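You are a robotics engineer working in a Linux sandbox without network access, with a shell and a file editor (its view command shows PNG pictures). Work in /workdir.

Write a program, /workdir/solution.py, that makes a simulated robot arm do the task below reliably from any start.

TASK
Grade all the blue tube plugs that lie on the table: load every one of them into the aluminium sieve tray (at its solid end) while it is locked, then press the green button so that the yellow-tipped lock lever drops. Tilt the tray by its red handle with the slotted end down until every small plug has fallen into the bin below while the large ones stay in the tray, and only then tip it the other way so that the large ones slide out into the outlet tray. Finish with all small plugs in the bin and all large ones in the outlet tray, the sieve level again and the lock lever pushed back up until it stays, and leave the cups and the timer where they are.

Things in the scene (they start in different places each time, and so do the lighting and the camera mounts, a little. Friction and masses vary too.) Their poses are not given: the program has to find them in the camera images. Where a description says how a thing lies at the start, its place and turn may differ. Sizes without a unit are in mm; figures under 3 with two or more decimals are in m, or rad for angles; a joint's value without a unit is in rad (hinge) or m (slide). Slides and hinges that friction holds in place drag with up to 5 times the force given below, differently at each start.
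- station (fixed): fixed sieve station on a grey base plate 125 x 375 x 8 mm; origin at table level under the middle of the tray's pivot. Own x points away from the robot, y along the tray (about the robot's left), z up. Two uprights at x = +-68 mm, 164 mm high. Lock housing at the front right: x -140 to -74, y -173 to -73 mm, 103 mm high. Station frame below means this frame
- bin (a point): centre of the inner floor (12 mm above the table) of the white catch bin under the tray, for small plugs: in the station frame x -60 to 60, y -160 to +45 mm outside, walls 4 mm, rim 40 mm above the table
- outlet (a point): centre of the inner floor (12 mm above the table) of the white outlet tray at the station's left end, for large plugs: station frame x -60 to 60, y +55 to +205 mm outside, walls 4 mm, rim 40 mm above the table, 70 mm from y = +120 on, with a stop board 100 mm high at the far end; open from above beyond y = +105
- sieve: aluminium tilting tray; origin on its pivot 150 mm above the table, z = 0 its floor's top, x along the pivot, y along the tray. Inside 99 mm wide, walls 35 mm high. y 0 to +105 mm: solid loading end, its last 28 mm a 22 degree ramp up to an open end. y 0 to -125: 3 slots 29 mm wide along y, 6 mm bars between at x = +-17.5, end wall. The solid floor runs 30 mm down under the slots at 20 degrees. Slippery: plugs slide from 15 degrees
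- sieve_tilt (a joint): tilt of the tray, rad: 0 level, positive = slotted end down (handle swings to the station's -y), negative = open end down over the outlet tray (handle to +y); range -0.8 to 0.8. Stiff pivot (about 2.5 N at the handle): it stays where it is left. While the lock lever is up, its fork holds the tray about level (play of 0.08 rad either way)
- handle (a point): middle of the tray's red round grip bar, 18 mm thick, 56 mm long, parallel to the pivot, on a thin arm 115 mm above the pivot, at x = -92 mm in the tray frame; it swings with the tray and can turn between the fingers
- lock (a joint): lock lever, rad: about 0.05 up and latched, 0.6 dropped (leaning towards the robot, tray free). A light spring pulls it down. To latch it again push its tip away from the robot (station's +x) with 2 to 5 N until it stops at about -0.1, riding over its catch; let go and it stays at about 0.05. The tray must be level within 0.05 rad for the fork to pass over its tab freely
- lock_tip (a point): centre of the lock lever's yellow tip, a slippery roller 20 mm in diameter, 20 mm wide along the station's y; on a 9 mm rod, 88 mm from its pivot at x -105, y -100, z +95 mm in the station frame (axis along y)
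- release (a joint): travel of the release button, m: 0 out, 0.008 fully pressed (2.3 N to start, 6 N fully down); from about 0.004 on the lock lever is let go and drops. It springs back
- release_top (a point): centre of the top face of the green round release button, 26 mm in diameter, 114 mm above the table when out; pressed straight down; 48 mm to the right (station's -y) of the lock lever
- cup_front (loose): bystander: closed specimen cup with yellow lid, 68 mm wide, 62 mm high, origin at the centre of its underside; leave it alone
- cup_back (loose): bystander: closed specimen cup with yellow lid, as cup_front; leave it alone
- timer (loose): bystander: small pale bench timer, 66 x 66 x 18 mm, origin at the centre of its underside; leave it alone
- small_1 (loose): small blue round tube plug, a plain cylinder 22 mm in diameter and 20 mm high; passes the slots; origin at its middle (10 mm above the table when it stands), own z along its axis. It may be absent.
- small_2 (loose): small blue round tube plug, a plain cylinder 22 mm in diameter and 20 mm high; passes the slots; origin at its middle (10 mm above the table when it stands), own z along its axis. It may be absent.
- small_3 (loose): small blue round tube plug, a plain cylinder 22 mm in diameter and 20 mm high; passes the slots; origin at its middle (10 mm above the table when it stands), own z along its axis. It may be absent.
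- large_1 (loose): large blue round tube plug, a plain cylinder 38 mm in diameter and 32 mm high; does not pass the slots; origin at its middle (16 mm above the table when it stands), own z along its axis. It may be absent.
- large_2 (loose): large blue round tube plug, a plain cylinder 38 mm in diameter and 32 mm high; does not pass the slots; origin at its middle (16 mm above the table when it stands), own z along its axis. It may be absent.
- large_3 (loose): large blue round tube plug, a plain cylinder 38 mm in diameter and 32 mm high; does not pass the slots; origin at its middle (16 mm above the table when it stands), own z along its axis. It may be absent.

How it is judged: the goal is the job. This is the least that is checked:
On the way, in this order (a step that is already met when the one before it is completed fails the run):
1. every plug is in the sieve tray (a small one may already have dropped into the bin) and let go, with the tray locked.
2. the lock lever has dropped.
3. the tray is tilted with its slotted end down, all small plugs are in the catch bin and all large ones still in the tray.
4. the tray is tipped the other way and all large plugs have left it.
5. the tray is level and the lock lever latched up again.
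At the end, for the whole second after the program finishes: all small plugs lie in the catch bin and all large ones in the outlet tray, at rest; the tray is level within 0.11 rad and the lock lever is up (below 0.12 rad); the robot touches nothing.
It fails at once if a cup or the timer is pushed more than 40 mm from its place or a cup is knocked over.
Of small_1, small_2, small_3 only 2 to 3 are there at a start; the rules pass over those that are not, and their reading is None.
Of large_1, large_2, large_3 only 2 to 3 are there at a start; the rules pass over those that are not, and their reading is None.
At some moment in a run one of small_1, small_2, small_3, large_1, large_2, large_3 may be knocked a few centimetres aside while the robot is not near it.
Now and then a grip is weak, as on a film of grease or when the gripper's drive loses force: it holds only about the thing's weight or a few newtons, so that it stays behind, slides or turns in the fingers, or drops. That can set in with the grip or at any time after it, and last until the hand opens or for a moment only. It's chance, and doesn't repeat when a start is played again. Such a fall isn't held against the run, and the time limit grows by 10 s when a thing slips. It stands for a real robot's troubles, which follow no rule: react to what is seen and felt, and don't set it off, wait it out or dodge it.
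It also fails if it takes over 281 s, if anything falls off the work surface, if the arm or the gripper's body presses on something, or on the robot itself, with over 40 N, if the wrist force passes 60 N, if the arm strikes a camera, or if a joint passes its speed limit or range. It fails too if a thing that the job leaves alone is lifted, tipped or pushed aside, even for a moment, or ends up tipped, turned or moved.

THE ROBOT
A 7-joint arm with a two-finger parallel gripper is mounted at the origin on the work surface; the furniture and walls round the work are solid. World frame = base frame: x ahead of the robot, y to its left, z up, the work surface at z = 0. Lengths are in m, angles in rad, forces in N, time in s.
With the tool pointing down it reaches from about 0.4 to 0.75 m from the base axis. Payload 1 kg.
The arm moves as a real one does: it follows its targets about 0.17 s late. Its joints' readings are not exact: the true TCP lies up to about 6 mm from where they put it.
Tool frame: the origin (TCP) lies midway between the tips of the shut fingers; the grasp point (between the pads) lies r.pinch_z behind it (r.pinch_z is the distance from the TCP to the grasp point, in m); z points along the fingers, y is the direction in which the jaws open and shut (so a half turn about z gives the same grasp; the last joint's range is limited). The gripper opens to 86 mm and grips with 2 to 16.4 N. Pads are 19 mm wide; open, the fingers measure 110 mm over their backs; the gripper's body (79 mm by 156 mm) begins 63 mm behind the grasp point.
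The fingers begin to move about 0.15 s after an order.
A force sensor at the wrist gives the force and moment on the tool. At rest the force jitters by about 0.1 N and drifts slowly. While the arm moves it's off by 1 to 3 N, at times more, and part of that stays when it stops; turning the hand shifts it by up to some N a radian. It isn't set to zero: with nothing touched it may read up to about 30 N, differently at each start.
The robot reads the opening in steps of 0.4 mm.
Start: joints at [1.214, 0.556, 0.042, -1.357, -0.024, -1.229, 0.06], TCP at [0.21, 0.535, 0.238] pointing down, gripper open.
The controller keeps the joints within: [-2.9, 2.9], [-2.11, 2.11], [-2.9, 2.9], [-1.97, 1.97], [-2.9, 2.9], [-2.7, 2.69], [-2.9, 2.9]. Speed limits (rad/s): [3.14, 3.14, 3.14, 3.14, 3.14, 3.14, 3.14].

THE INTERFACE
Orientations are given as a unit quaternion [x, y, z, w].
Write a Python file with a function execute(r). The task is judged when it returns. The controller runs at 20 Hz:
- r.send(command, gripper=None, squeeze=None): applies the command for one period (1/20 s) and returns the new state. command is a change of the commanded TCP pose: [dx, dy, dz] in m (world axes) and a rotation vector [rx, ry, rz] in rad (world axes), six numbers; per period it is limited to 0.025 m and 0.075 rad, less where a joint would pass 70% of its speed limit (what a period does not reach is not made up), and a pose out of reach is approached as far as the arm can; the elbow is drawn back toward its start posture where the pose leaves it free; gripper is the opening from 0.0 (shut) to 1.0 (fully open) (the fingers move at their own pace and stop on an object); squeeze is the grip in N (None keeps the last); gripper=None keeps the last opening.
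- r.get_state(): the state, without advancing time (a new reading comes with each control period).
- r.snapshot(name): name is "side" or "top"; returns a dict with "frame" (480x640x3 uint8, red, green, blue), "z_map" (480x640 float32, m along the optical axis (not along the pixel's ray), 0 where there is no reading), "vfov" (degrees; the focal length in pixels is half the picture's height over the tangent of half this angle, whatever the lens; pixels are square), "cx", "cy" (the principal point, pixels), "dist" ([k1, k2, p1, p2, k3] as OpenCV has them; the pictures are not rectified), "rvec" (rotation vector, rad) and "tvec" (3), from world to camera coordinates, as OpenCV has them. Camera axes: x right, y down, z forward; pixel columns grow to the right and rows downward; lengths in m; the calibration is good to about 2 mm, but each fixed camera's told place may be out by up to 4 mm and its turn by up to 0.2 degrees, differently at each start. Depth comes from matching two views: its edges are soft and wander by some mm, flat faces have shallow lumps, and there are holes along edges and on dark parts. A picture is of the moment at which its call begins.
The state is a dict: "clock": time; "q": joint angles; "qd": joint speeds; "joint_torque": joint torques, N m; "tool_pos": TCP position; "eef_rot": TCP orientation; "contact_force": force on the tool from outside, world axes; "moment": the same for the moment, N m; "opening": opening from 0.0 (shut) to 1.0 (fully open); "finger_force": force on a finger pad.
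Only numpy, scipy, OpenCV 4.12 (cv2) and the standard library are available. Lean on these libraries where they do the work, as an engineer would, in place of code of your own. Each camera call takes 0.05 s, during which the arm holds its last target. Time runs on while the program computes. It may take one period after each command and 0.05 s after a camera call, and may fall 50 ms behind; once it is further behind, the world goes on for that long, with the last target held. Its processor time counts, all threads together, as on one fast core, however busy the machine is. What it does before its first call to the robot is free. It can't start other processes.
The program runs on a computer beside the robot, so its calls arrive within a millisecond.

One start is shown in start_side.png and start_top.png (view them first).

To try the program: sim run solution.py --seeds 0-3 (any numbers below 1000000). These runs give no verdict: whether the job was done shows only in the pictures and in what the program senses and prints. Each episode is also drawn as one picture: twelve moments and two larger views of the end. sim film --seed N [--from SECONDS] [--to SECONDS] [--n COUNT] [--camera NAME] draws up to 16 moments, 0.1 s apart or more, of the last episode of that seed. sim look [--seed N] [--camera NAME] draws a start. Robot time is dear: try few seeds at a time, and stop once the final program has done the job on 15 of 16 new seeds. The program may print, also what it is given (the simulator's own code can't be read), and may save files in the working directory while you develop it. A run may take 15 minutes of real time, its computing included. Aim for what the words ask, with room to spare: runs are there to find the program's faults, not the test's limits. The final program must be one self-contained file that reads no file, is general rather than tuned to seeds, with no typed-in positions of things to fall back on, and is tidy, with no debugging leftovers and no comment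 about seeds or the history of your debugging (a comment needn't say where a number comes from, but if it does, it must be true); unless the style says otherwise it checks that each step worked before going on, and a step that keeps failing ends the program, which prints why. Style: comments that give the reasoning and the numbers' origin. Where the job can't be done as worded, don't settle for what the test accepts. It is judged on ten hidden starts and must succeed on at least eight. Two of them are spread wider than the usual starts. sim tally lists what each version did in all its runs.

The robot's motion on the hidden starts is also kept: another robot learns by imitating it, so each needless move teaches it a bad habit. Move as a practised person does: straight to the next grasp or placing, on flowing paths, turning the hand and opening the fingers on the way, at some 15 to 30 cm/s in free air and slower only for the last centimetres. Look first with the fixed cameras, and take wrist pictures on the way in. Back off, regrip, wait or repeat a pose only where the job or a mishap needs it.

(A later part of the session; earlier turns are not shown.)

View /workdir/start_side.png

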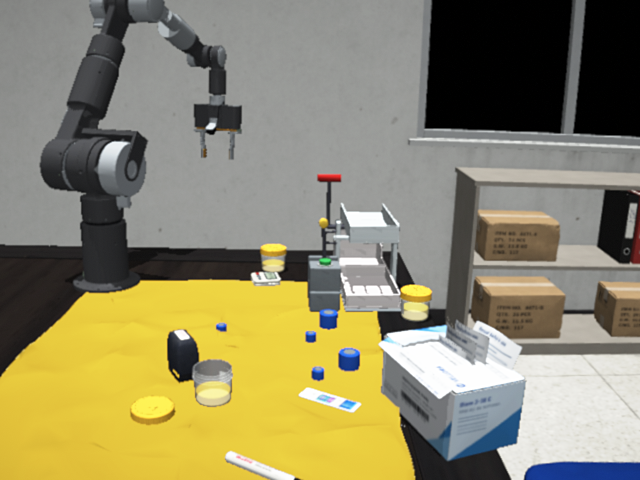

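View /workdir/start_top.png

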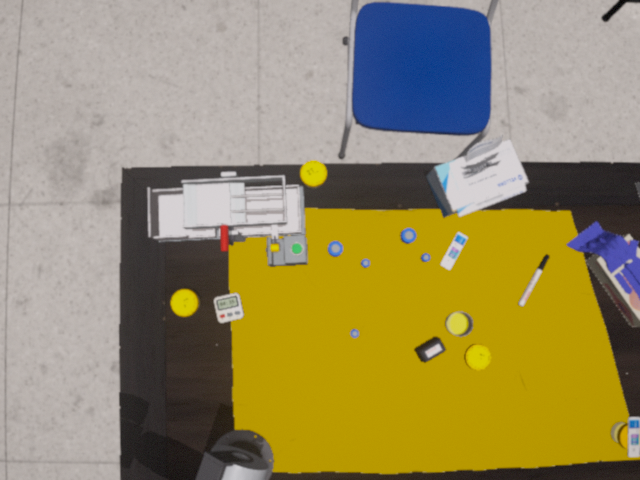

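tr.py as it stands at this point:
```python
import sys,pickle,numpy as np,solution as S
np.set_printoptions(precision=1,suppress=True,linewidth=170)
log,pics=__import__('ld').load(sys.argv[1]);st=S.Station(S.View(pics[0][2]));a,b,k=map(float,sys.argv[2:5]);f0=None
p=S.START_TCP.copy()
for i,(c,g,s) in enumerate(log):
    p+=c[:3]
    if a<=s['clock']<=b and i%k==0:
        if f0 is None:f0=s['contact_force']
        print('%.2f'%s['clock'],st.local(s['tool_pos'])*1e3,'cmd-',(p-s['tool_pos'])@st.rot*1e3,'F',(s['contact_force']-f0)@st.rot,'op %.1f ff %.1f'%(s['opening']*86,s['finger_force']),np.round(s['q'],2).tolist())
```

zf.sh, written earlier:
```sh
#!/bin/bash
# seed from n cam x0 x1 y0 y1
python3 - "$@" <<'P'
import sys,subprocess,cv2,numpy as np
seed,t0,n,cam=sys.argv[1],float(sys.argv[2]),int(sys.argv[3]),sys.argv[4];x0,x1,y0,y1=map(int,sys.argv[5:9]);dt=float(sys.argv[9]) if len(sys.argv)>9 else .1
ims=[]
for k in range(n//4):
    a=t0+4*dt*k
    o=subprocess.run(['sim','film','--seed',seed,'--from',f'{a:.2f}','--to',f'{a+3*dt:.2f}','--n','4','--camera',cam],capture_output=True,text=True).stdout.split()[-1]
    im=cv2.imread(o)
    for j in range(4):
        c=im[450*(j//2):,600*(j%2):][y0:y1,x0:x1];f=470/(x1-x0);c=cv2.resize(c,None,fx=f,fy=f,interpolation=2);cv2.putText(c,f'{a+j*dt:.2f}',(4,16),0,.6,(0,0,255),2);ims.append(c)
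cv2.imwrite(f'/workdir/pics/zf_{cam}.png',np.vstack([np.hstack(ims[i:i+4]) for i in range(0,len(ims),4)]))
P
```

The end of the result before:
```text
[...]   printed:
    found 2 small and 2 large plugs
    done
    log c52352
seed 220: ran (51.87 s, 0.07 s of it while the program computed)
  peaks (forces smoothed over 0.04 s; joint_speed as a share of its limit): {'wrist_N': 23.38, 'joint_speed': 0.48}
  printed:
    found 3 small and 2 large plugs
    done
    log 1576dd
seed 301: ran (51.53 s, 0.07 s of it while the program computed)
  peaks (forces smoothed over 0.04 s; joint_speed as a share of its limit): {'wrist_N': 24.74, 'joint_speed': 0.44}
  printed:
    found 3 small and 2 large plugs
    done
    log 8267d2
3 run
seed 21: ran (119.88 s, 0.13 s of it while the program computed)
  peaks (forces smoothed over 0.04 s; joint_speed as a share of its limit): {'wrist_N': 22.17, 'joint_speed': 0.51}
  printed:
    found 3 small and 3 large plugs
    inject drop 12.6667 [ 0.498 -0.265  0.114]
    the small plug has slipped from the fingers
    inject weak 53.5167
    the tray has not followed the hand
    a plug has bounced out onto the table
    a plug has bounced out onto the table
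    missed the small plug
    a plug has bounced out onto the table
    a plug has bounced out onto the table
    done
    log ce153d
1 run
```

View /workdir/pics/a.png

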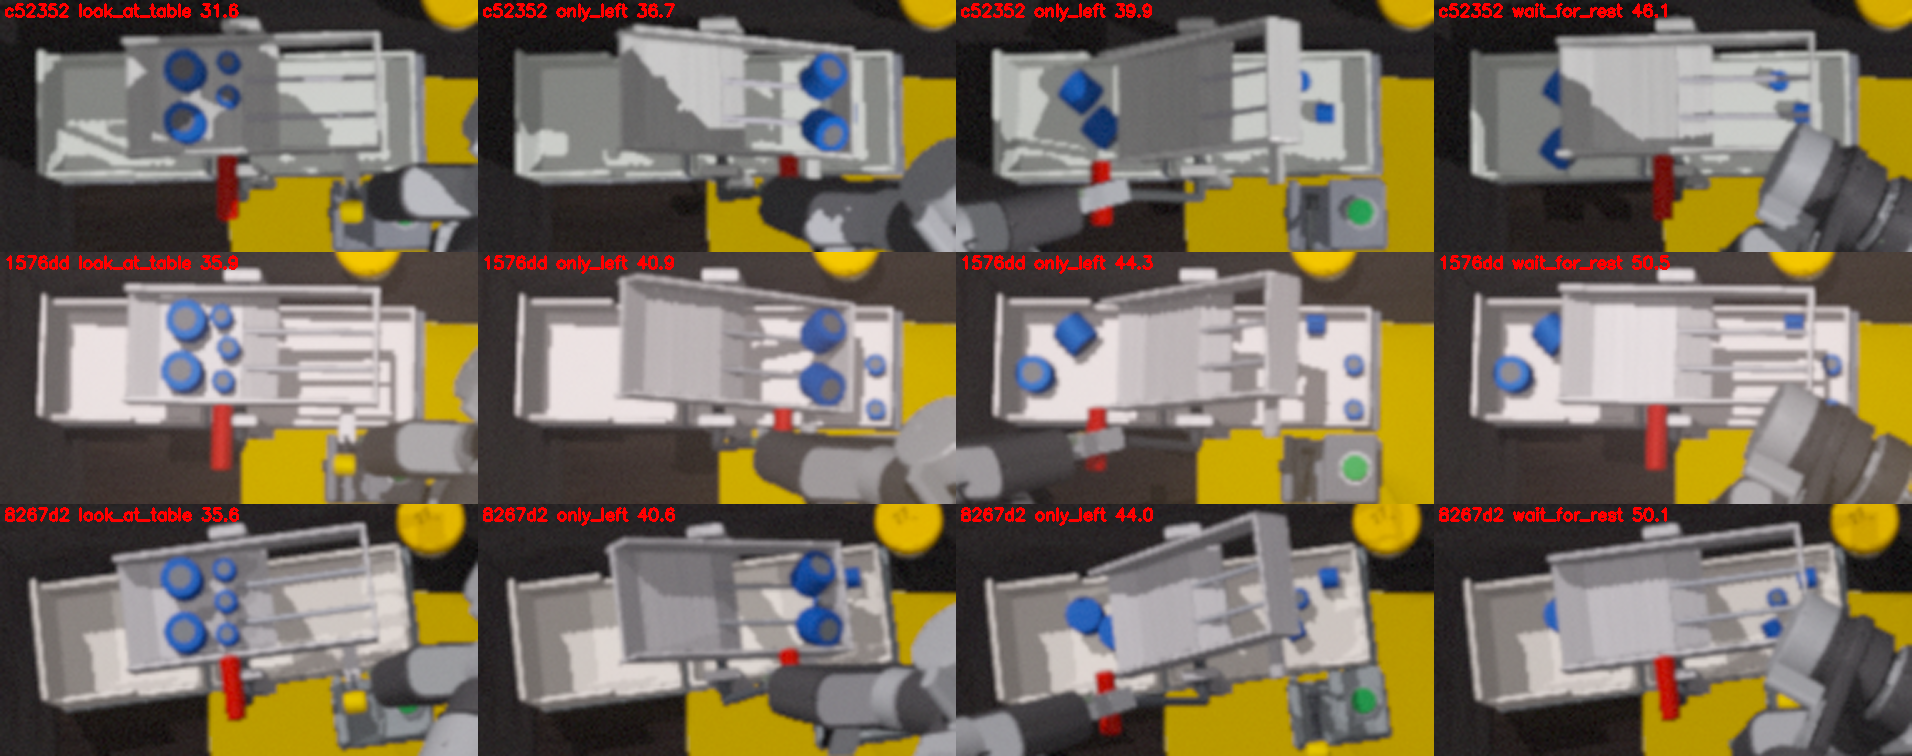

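```bash
cd /workdir && python3 - <<'EOF'
import cv2,ld,solution as S
log,pics=ld.load('ce153d');st=S.Station(S.View(pics[0][2]))
print([(f,round(s['clock'],1)) for n,s,d,f in pics if s['clock']>50 and n=='top'])
for n,s,d,f in pics:
    if f=='look_at_table' and s['clock']>55:
        V=S.View(d);print(round(s['clock'],1),[(p.kind.name,p.lying,(st.local(p.pos)[:2]*1e3).round()) for p,_ in S.find_plugs(V,V.blue()) if p.kind is S.SMALL and S.np.linalg.norm(st.local(p.pos)[:2])<.45])
prev=0
for c,g,s in log:
    if s['clock']>55 and g>prev+.02 and s['tool_pos'][2]<.2 and s['tool_pos'][2]>.14: print('open',s['clock'],st.local(s['tool_pos']).round(3))
    prev=g
EOF
```

```text
[('look_at_table', 50.0), ('regrip', 55.6), ('only_left', 58.8), ('look_at_table', 59.8), ('only_left', 61.9), ('look_at_table', 65.0), ('look_at_table', 66.1), ('look_at_table', 66.5), ('look_at_table', 66.9), ('only_left', 70.5), ('look_at_table', 71.5), ('only_left', 73.8), ('look_at_table', 76.9), ('look_at_table', 78.0), ('look_at_table', 78.4), ('look_at_table', 84.6), ('look_at_table', 85.0), ('only_left', 88.6), ('look_at_table', 89.6), ('only_left', 91.8), ('look_at_table', 94.8), ('look_at_table', 96.0), ('look_at_table', 96.4), ('only_left', 100.0), ('look_at_table', 101.0), ('look_at_table', 103.5), ('look_at_table', 103.9), ('look_at_table', 104.3), ('look_at_table', 104.7), ('look_at_table', 105.1), ('look_at_table', 105.5), ('only_left', 109.1), ('look_at_table', 110.2), ('only_left', 112.4), ('look_at_table', 115.4), ('wait_for_rest', 117.9), ('wait_for_rest', 118.4)]
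59.8 []
65.0 [('small', np.True_, array([  34., -125.])), ('small', np.True_, array([ 205., -163.]))]
66.1 [('small', np.True_, array([  34., -125.])), ('small', np.True_, array([ 205., -163.]))]
66.5 [('small', np.True_, array([ 12., -79.]))]
66.9 [('small', np.True_, array([ 11., -79.]))]
71.5 [('small', np.True_, array([  9., -80.])), ('small', np.True_, array([ 51., 188.]))]
76.9 [('small', np.True_, array([ 11., -79.])), ('small', np.True_, array([  34., -125.])), ('small', np.True_, array([ 205., -163.]))]
78.0 [('small', np.True_, array([  34., -125.])), ('small', np.True_, array([ 205., -163.]))]
78.4 [('small', np.True_, array([ 12., -79.])), ('small', np.True_, array([ 51., 188.])), ('small', np.True_, array([ 205., -163.]))]
84.6 [('small', np.True_, array([ 11., -79.])), ('small', np.True_, array([  33., -125.]))]
85.0 [('small', np.True_, array([ 11., -79.])), ('small', np.True_, array([ 51., 188.]))]
89.6 [('small', np.True_, array([  9., -80.])), ('small', np.True_, array([ 51., 188.]))]
94.8 [('small', np.True_, array([ 11., -79.])), ('small', np.True_, array([  34., -125.])), ('small', np.True_, array([ 51., 188.])), ('small', np.True_, array([ 205., -163.]))]
96.0 [('small', np.True_, array([  34., -125.]))]
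96.4 [('small', np.True_, array([ 11., -78.]))]
101.0 [('small', np.True_, array([  9., -80.])), ('small', np.True_, array([ 51., 188.])), ('small', np.True_, array([ 205., -163.]))]
103.5 [('small', np.True_, array([  33., -125.])), ('small', np.True_, array([ 49., 193.]))]
103.9 [('small', np.True_, array([ 205., -163.]))]
104.3 [('small', np.True_, array([ 11., -79.]))]
104.7 [('small', np.True_, array([ 205., -163.]))]
105.1 [('small', np.True_, array([ 51., 188.]))]
105.5 [('small', np.True_, array([ 12., -79.]))]
110.2 [('small', np.True_, array([  9., -80.]))]
115.4 [('small', np.True_, array([  34., -125.])), ('small', np.True_, array([ 52., 188.]))]
```

```bash
cd /workdir && python3 - <<'EOF'
import cv2,ld,solution as S,numpy as np
log,pics=ld.load('ce153d');st=S.Station(S.View(pics[0][2]));ims=[]
g=S.Grader.__new__(S.Grader);g.station=st;_,pb=g.first_look(S.View(pics[0][2]))
for n,s,d,f in [pics[0]]+[p for p in pics if p[3]=='look_at_table' and round(p[1]['clock'],1) in (65.0,115.4)]:
    V=S.View(d);u,v=V.project(st.world([.205,-.163,.01]))[0].astype(int);print(u,v,V.blueness()[v-5:v+6,u-5:u+6],V.rgb[v,u])
    im=V.rgb[...,::-1].copy();b=im.copy();b[V.blue()>0]=(0,0,255);b[pb>0]=(0,255,0)
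    ims.append(np.vstack([cv2.resize(x[v-50:v+110,u-140:u+60],None,fx=3,fy=3,interpolation=0) for x in (im,b)]))
cv2.imwrite('pics/z.png',np.hstack(ims))
EOF
```

View /workdir/pics/z.png

```text
315 141 [[0 0 0 0 0 0 0 0 0 0 0]
 [0 0 0 0 0 0 0 0 0 0 0]
 [0 0 0 0 0 0 0 0 0 0 0]
 [0 0 0 0 0 0 0 0 0 0 0]
 [0 0 0 0 0 0 0 0 0 0 0]
 [0 0 0 0 0 0 0 0 0 0 0]
 [0 0 0 0 0 0 0 0 0 0 0]
 [0 0 0 0 0 0 0 0 0 0 0]
 [0 0 0 0 0 0 0 0 0 0 0]
 [0 0 0 0 0 0 0 0 0 0 0]
 [0 0 0 0 0 0 0 0 0 0 0]] [182 177 173]
315 141 [[ 0  0  0  0  0  0  0  0  0  0  0]
 [ 0  0  0  0  0  0  0  0  0  0  0]
 [ 0  0  0  1 12 14 17 13  5  0  0]
 [ 0  0  0  7 26 20 21 29 19  0  0]
 [ 0  0  0 13 32 23 23 35 28  1  0]
 [ 0  0  0 11 33 38 39 43 25  0  0]
 [ 0  0  0  1 25 42 47 39 14  0  0]
 [ 0  0  0  0  1 16 21  9  0  0  0]
 [ 0  0  0  0  0  0  0  0  0  0  0]
 [ 0  0  0  0  0  0  0  0  0  0  0]
 [ 0  0  0  0  0  0  0  0  0  0  0]] [115 127 165]
315 141 [[ 0  0  0  0  0  0  0  0  0  0  0]
 [ 0  0  0  0  0  0  0  0  0  0  0]
 [ 0  0  0  0 13 15 16 15  3  0  0]
 [ 0  0  0  9 27 22 18 29 21  0  0]
 [ 0  0  0 12 32 22 22 35 28  0  0]
 [ 0  0  0 10 33 37 41 43 24  0  0]
 [ 0  0  0  0 24 40 47 37 12  0  0]
 [ 0  0  0  0  1 16 19  9  0  0  0]
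 [ 0  0  0  0  0  0  0  0  0  0  0]
 [ 0  0  0  0  0  0  0  0  0  0  0]
 [ 0  0  0  0  0  0  0  0  0  0  0]] [115 128 165]
```

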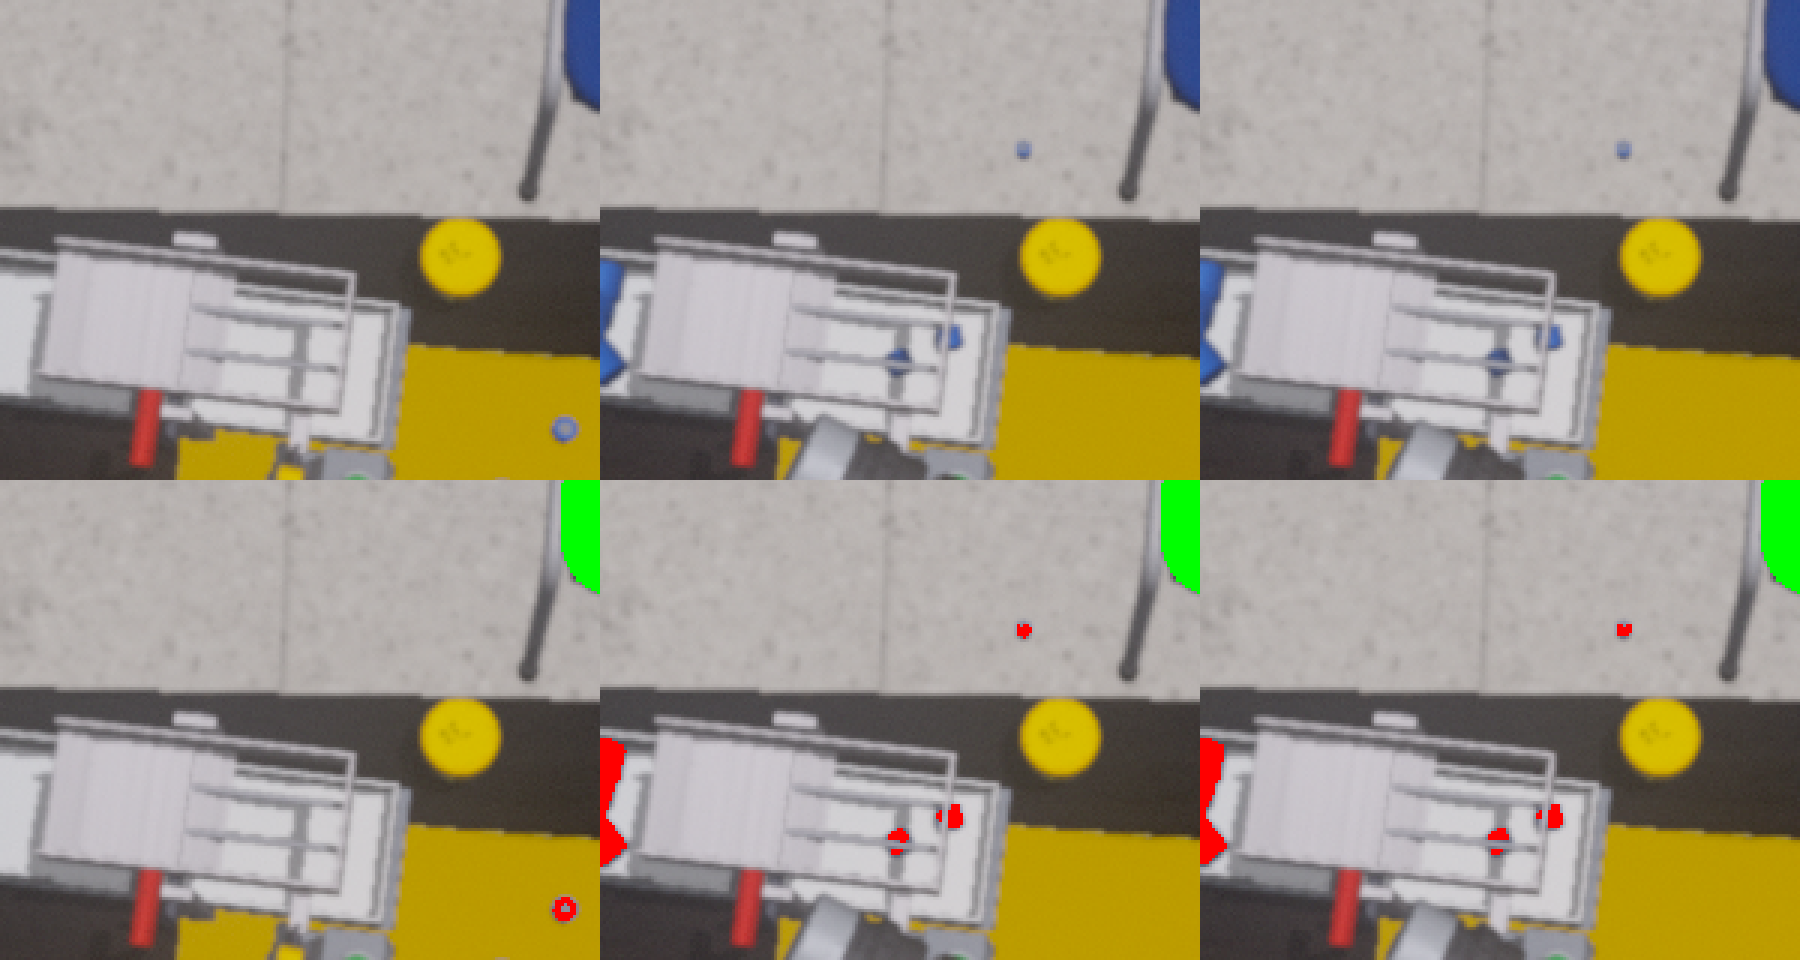

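```bash
cd /workdir && python3 tr.py ce153d 53.4 58.8 4 | cut -c1-100; ./zf.sh 21 57.5 12 side 270 420 160 310; cp pics/zf_side.png pics/a.png;  ./zf.sh 21 57.5 12 top 180 340 120 240
```

View /workdir/pics/a.png

View /workdir/pics/zf_top.png

```text
53.42 [-89.3  -8.3 251.2] cmd- [ 0.9  1.1 -0.2] F [0. 0. 0.] op 17.7 ff 14.0 [0.06, 0.31, 0.05, -1.7
53.62 [-89.5  -8.3 250.9] cmd- [ 1.1 -0.   0.1] F [ 0.5 -1.9  1.1] op 18.0 ff 2.0 [0.07, 0.31, 0.04,
53.82 [-89.5  -7.8 249.4] cmd- [  1.1 -14.4   0.4] F [-0.6  1.9  2.5] op 18.0 ff 2.0 [0.04, 0.31, 0.
54.02 [-90.1 -21.4 243. ] cmd- [  1.7 -21.9   1.6] F [ 4.2  4.1 -3.2] op 52.0 ff 2.0 [-0.13, 0.31, 0
54.22 [-92.7 -40.4 239.2] cmd- [  4.3 -20.3  -2.9] F [-0.2  5.7 -1.7] op 85.9 ff 2.6 [-0.34, 0.34, 0
54.42 [-93.  -57.4 231.8] cmd- [ 4.6 -9.8 -0.4] F [-3.   4.6  2.9] op 85.9 ff 3.3 [-0.5, 0.4, 0.17, 
54.62 [-90.  -59.9 230.6] cmd- [ 1.6  8.5 11. ] F [-2.3  2.3  7.6] op 67.1 ff 3.7 [-0.51, 0.41, 0.17
54.82 [-90.2 -46.9 241.6] cmd- [ 1.8  3.6 26.4] F [ 0.1 -0.1 -1.2] op 68.6 ff 0.0 [-0.37, 0.35, 0.13
55.02 [-90.  -42.2 270.4] cmd- [ -6.8 -10.8  25.7] F [ 0.7 -1.6  0.1] op 85.5 ff 0.0 [-0.3, 0.3, 0.1
55.22 [-105.   -60.2  290.4] cmd- [-24.2 -30.7   9.6] F [-0.8 -0.2 -0.5] op 85.9 ff 0.0 [-0.27, 0.28
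55.42 [-136.9  -97.   293.8] cmd- [-24.7 -31.9   6.2] F [-0.1 -1.1 -0.1] op 85.9 ff 0.0 [-0.24, 0.26
55.62 [-160.8 -126.9  295.7] cmd- [ -9.2 -11.9   4.3] F [ 0.2 -0.3 -0.9] op 85.9 ff 0.0 [-0.21, 0.26
55.87 [-167.7 -135.9  298.5] cmd- [7.2 5.8 1.5] F [-0.4 -0.7 -0.7] op 85.9 ff 0.0 [-0.2, 0.26, 0.01,
56.07 [-154.  -121.   299.3] cmd- [29.9 24.1  0.7] F [-1.2 -0.4 -1.6] op 85.9 ff 0.0 [-0.22, 0.26, 0
56.27 [-119.3  -89.4  300.6] cmd- [ 26.6  22.6 -10.4] F [-0.6  0.2 -0.6] op 81.9 ff 0.0 [-0.28, 0.27
56.47 [-93.1 -67.1 287.3] cmd- [  4.7  13.2 -25.1] F [ 1.1  0.  -1.1] op 52.7 ff 0.0 [-0.32, 0.3, 0.
56.67 [-88.3 -57.4 264.1] cmd- [ -0.1   9.8 -17.2] F [ 0.2 -1.2 -1.3] op 50.2 ff 0.0 [-0.32, 0.32, 0
56.87 [-88.2 -49.  249.2] cmd- [-0.2  2.9 -5.8] F [ 0.1 -0.4 -1.2] op 50.2 ff 0.0 [-0.31, 0.34, 0.07
57.07 [-88.2 -46.9 245.2] cmd- [-0.2  0.8 -1.7] F [ 0.2 -0.2 -0.6] op 46.2 ff 0.0 [-0.31, 0.34, 0.07
57.27 [-88.2 -47.4 244. ] cmd- [-0.1  1.3 -0.5] F [ 1.5  0.1 -3.5] op 17.7 ff 14.0 [-0.31, 0.34, 0.0
57.47 [-88.2 -47.4 243.9] cmd- [-0.2  0.4 -0.8] F [-0.5 -4.  -0.7] op 17.7 ff 14.0 [-0.31, 0.34, 0.0
57.67 [-88.2 -47.  243.8] cmd- [-0.1 -7.9 -4.1] F [-0.8 -2.9  4.9] op 17.7 ff 14.0 [-0.33, 0.35, 0.0
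57.87 [-88.4 -51.4 241.3] cmd- [ -0.  -10.   -5.2] F [-1.7 -1.1 11.1] op 17.7 ff 14.0 [-0.4, 0.37, 0
58.07 [-88.4 -57.3 238.3] cmd- [ 0.  -8.  -4.7] F [-2.1 -1.7 11.4] op 17.7 ff 14.0 [-0.46, 0.4, 0.11
58.27 [-88.5 -61.4 235.8] cmd- [ 0.1 -6.6 -4.2] F [-2.2 -2.  11.2] op 17.7 ff 14.0 [-0.5, 0.42, 0.12
58.47 [-88.5 -63.9 234.2] cmd- [ 0.1 -5.  -3.2] F [-2.4 -2.4 10.9] op 17.7 ff 14.0 [-0.53, 0.43, 0.1
58.67 [-88.5 -64.5 233.7] cmd- [ 0.1 -1.1 -0.4] F [-3.4 -3.8 13. ] op 17.7 ff 14.0 [-0.53, 0.43, 0.1
```

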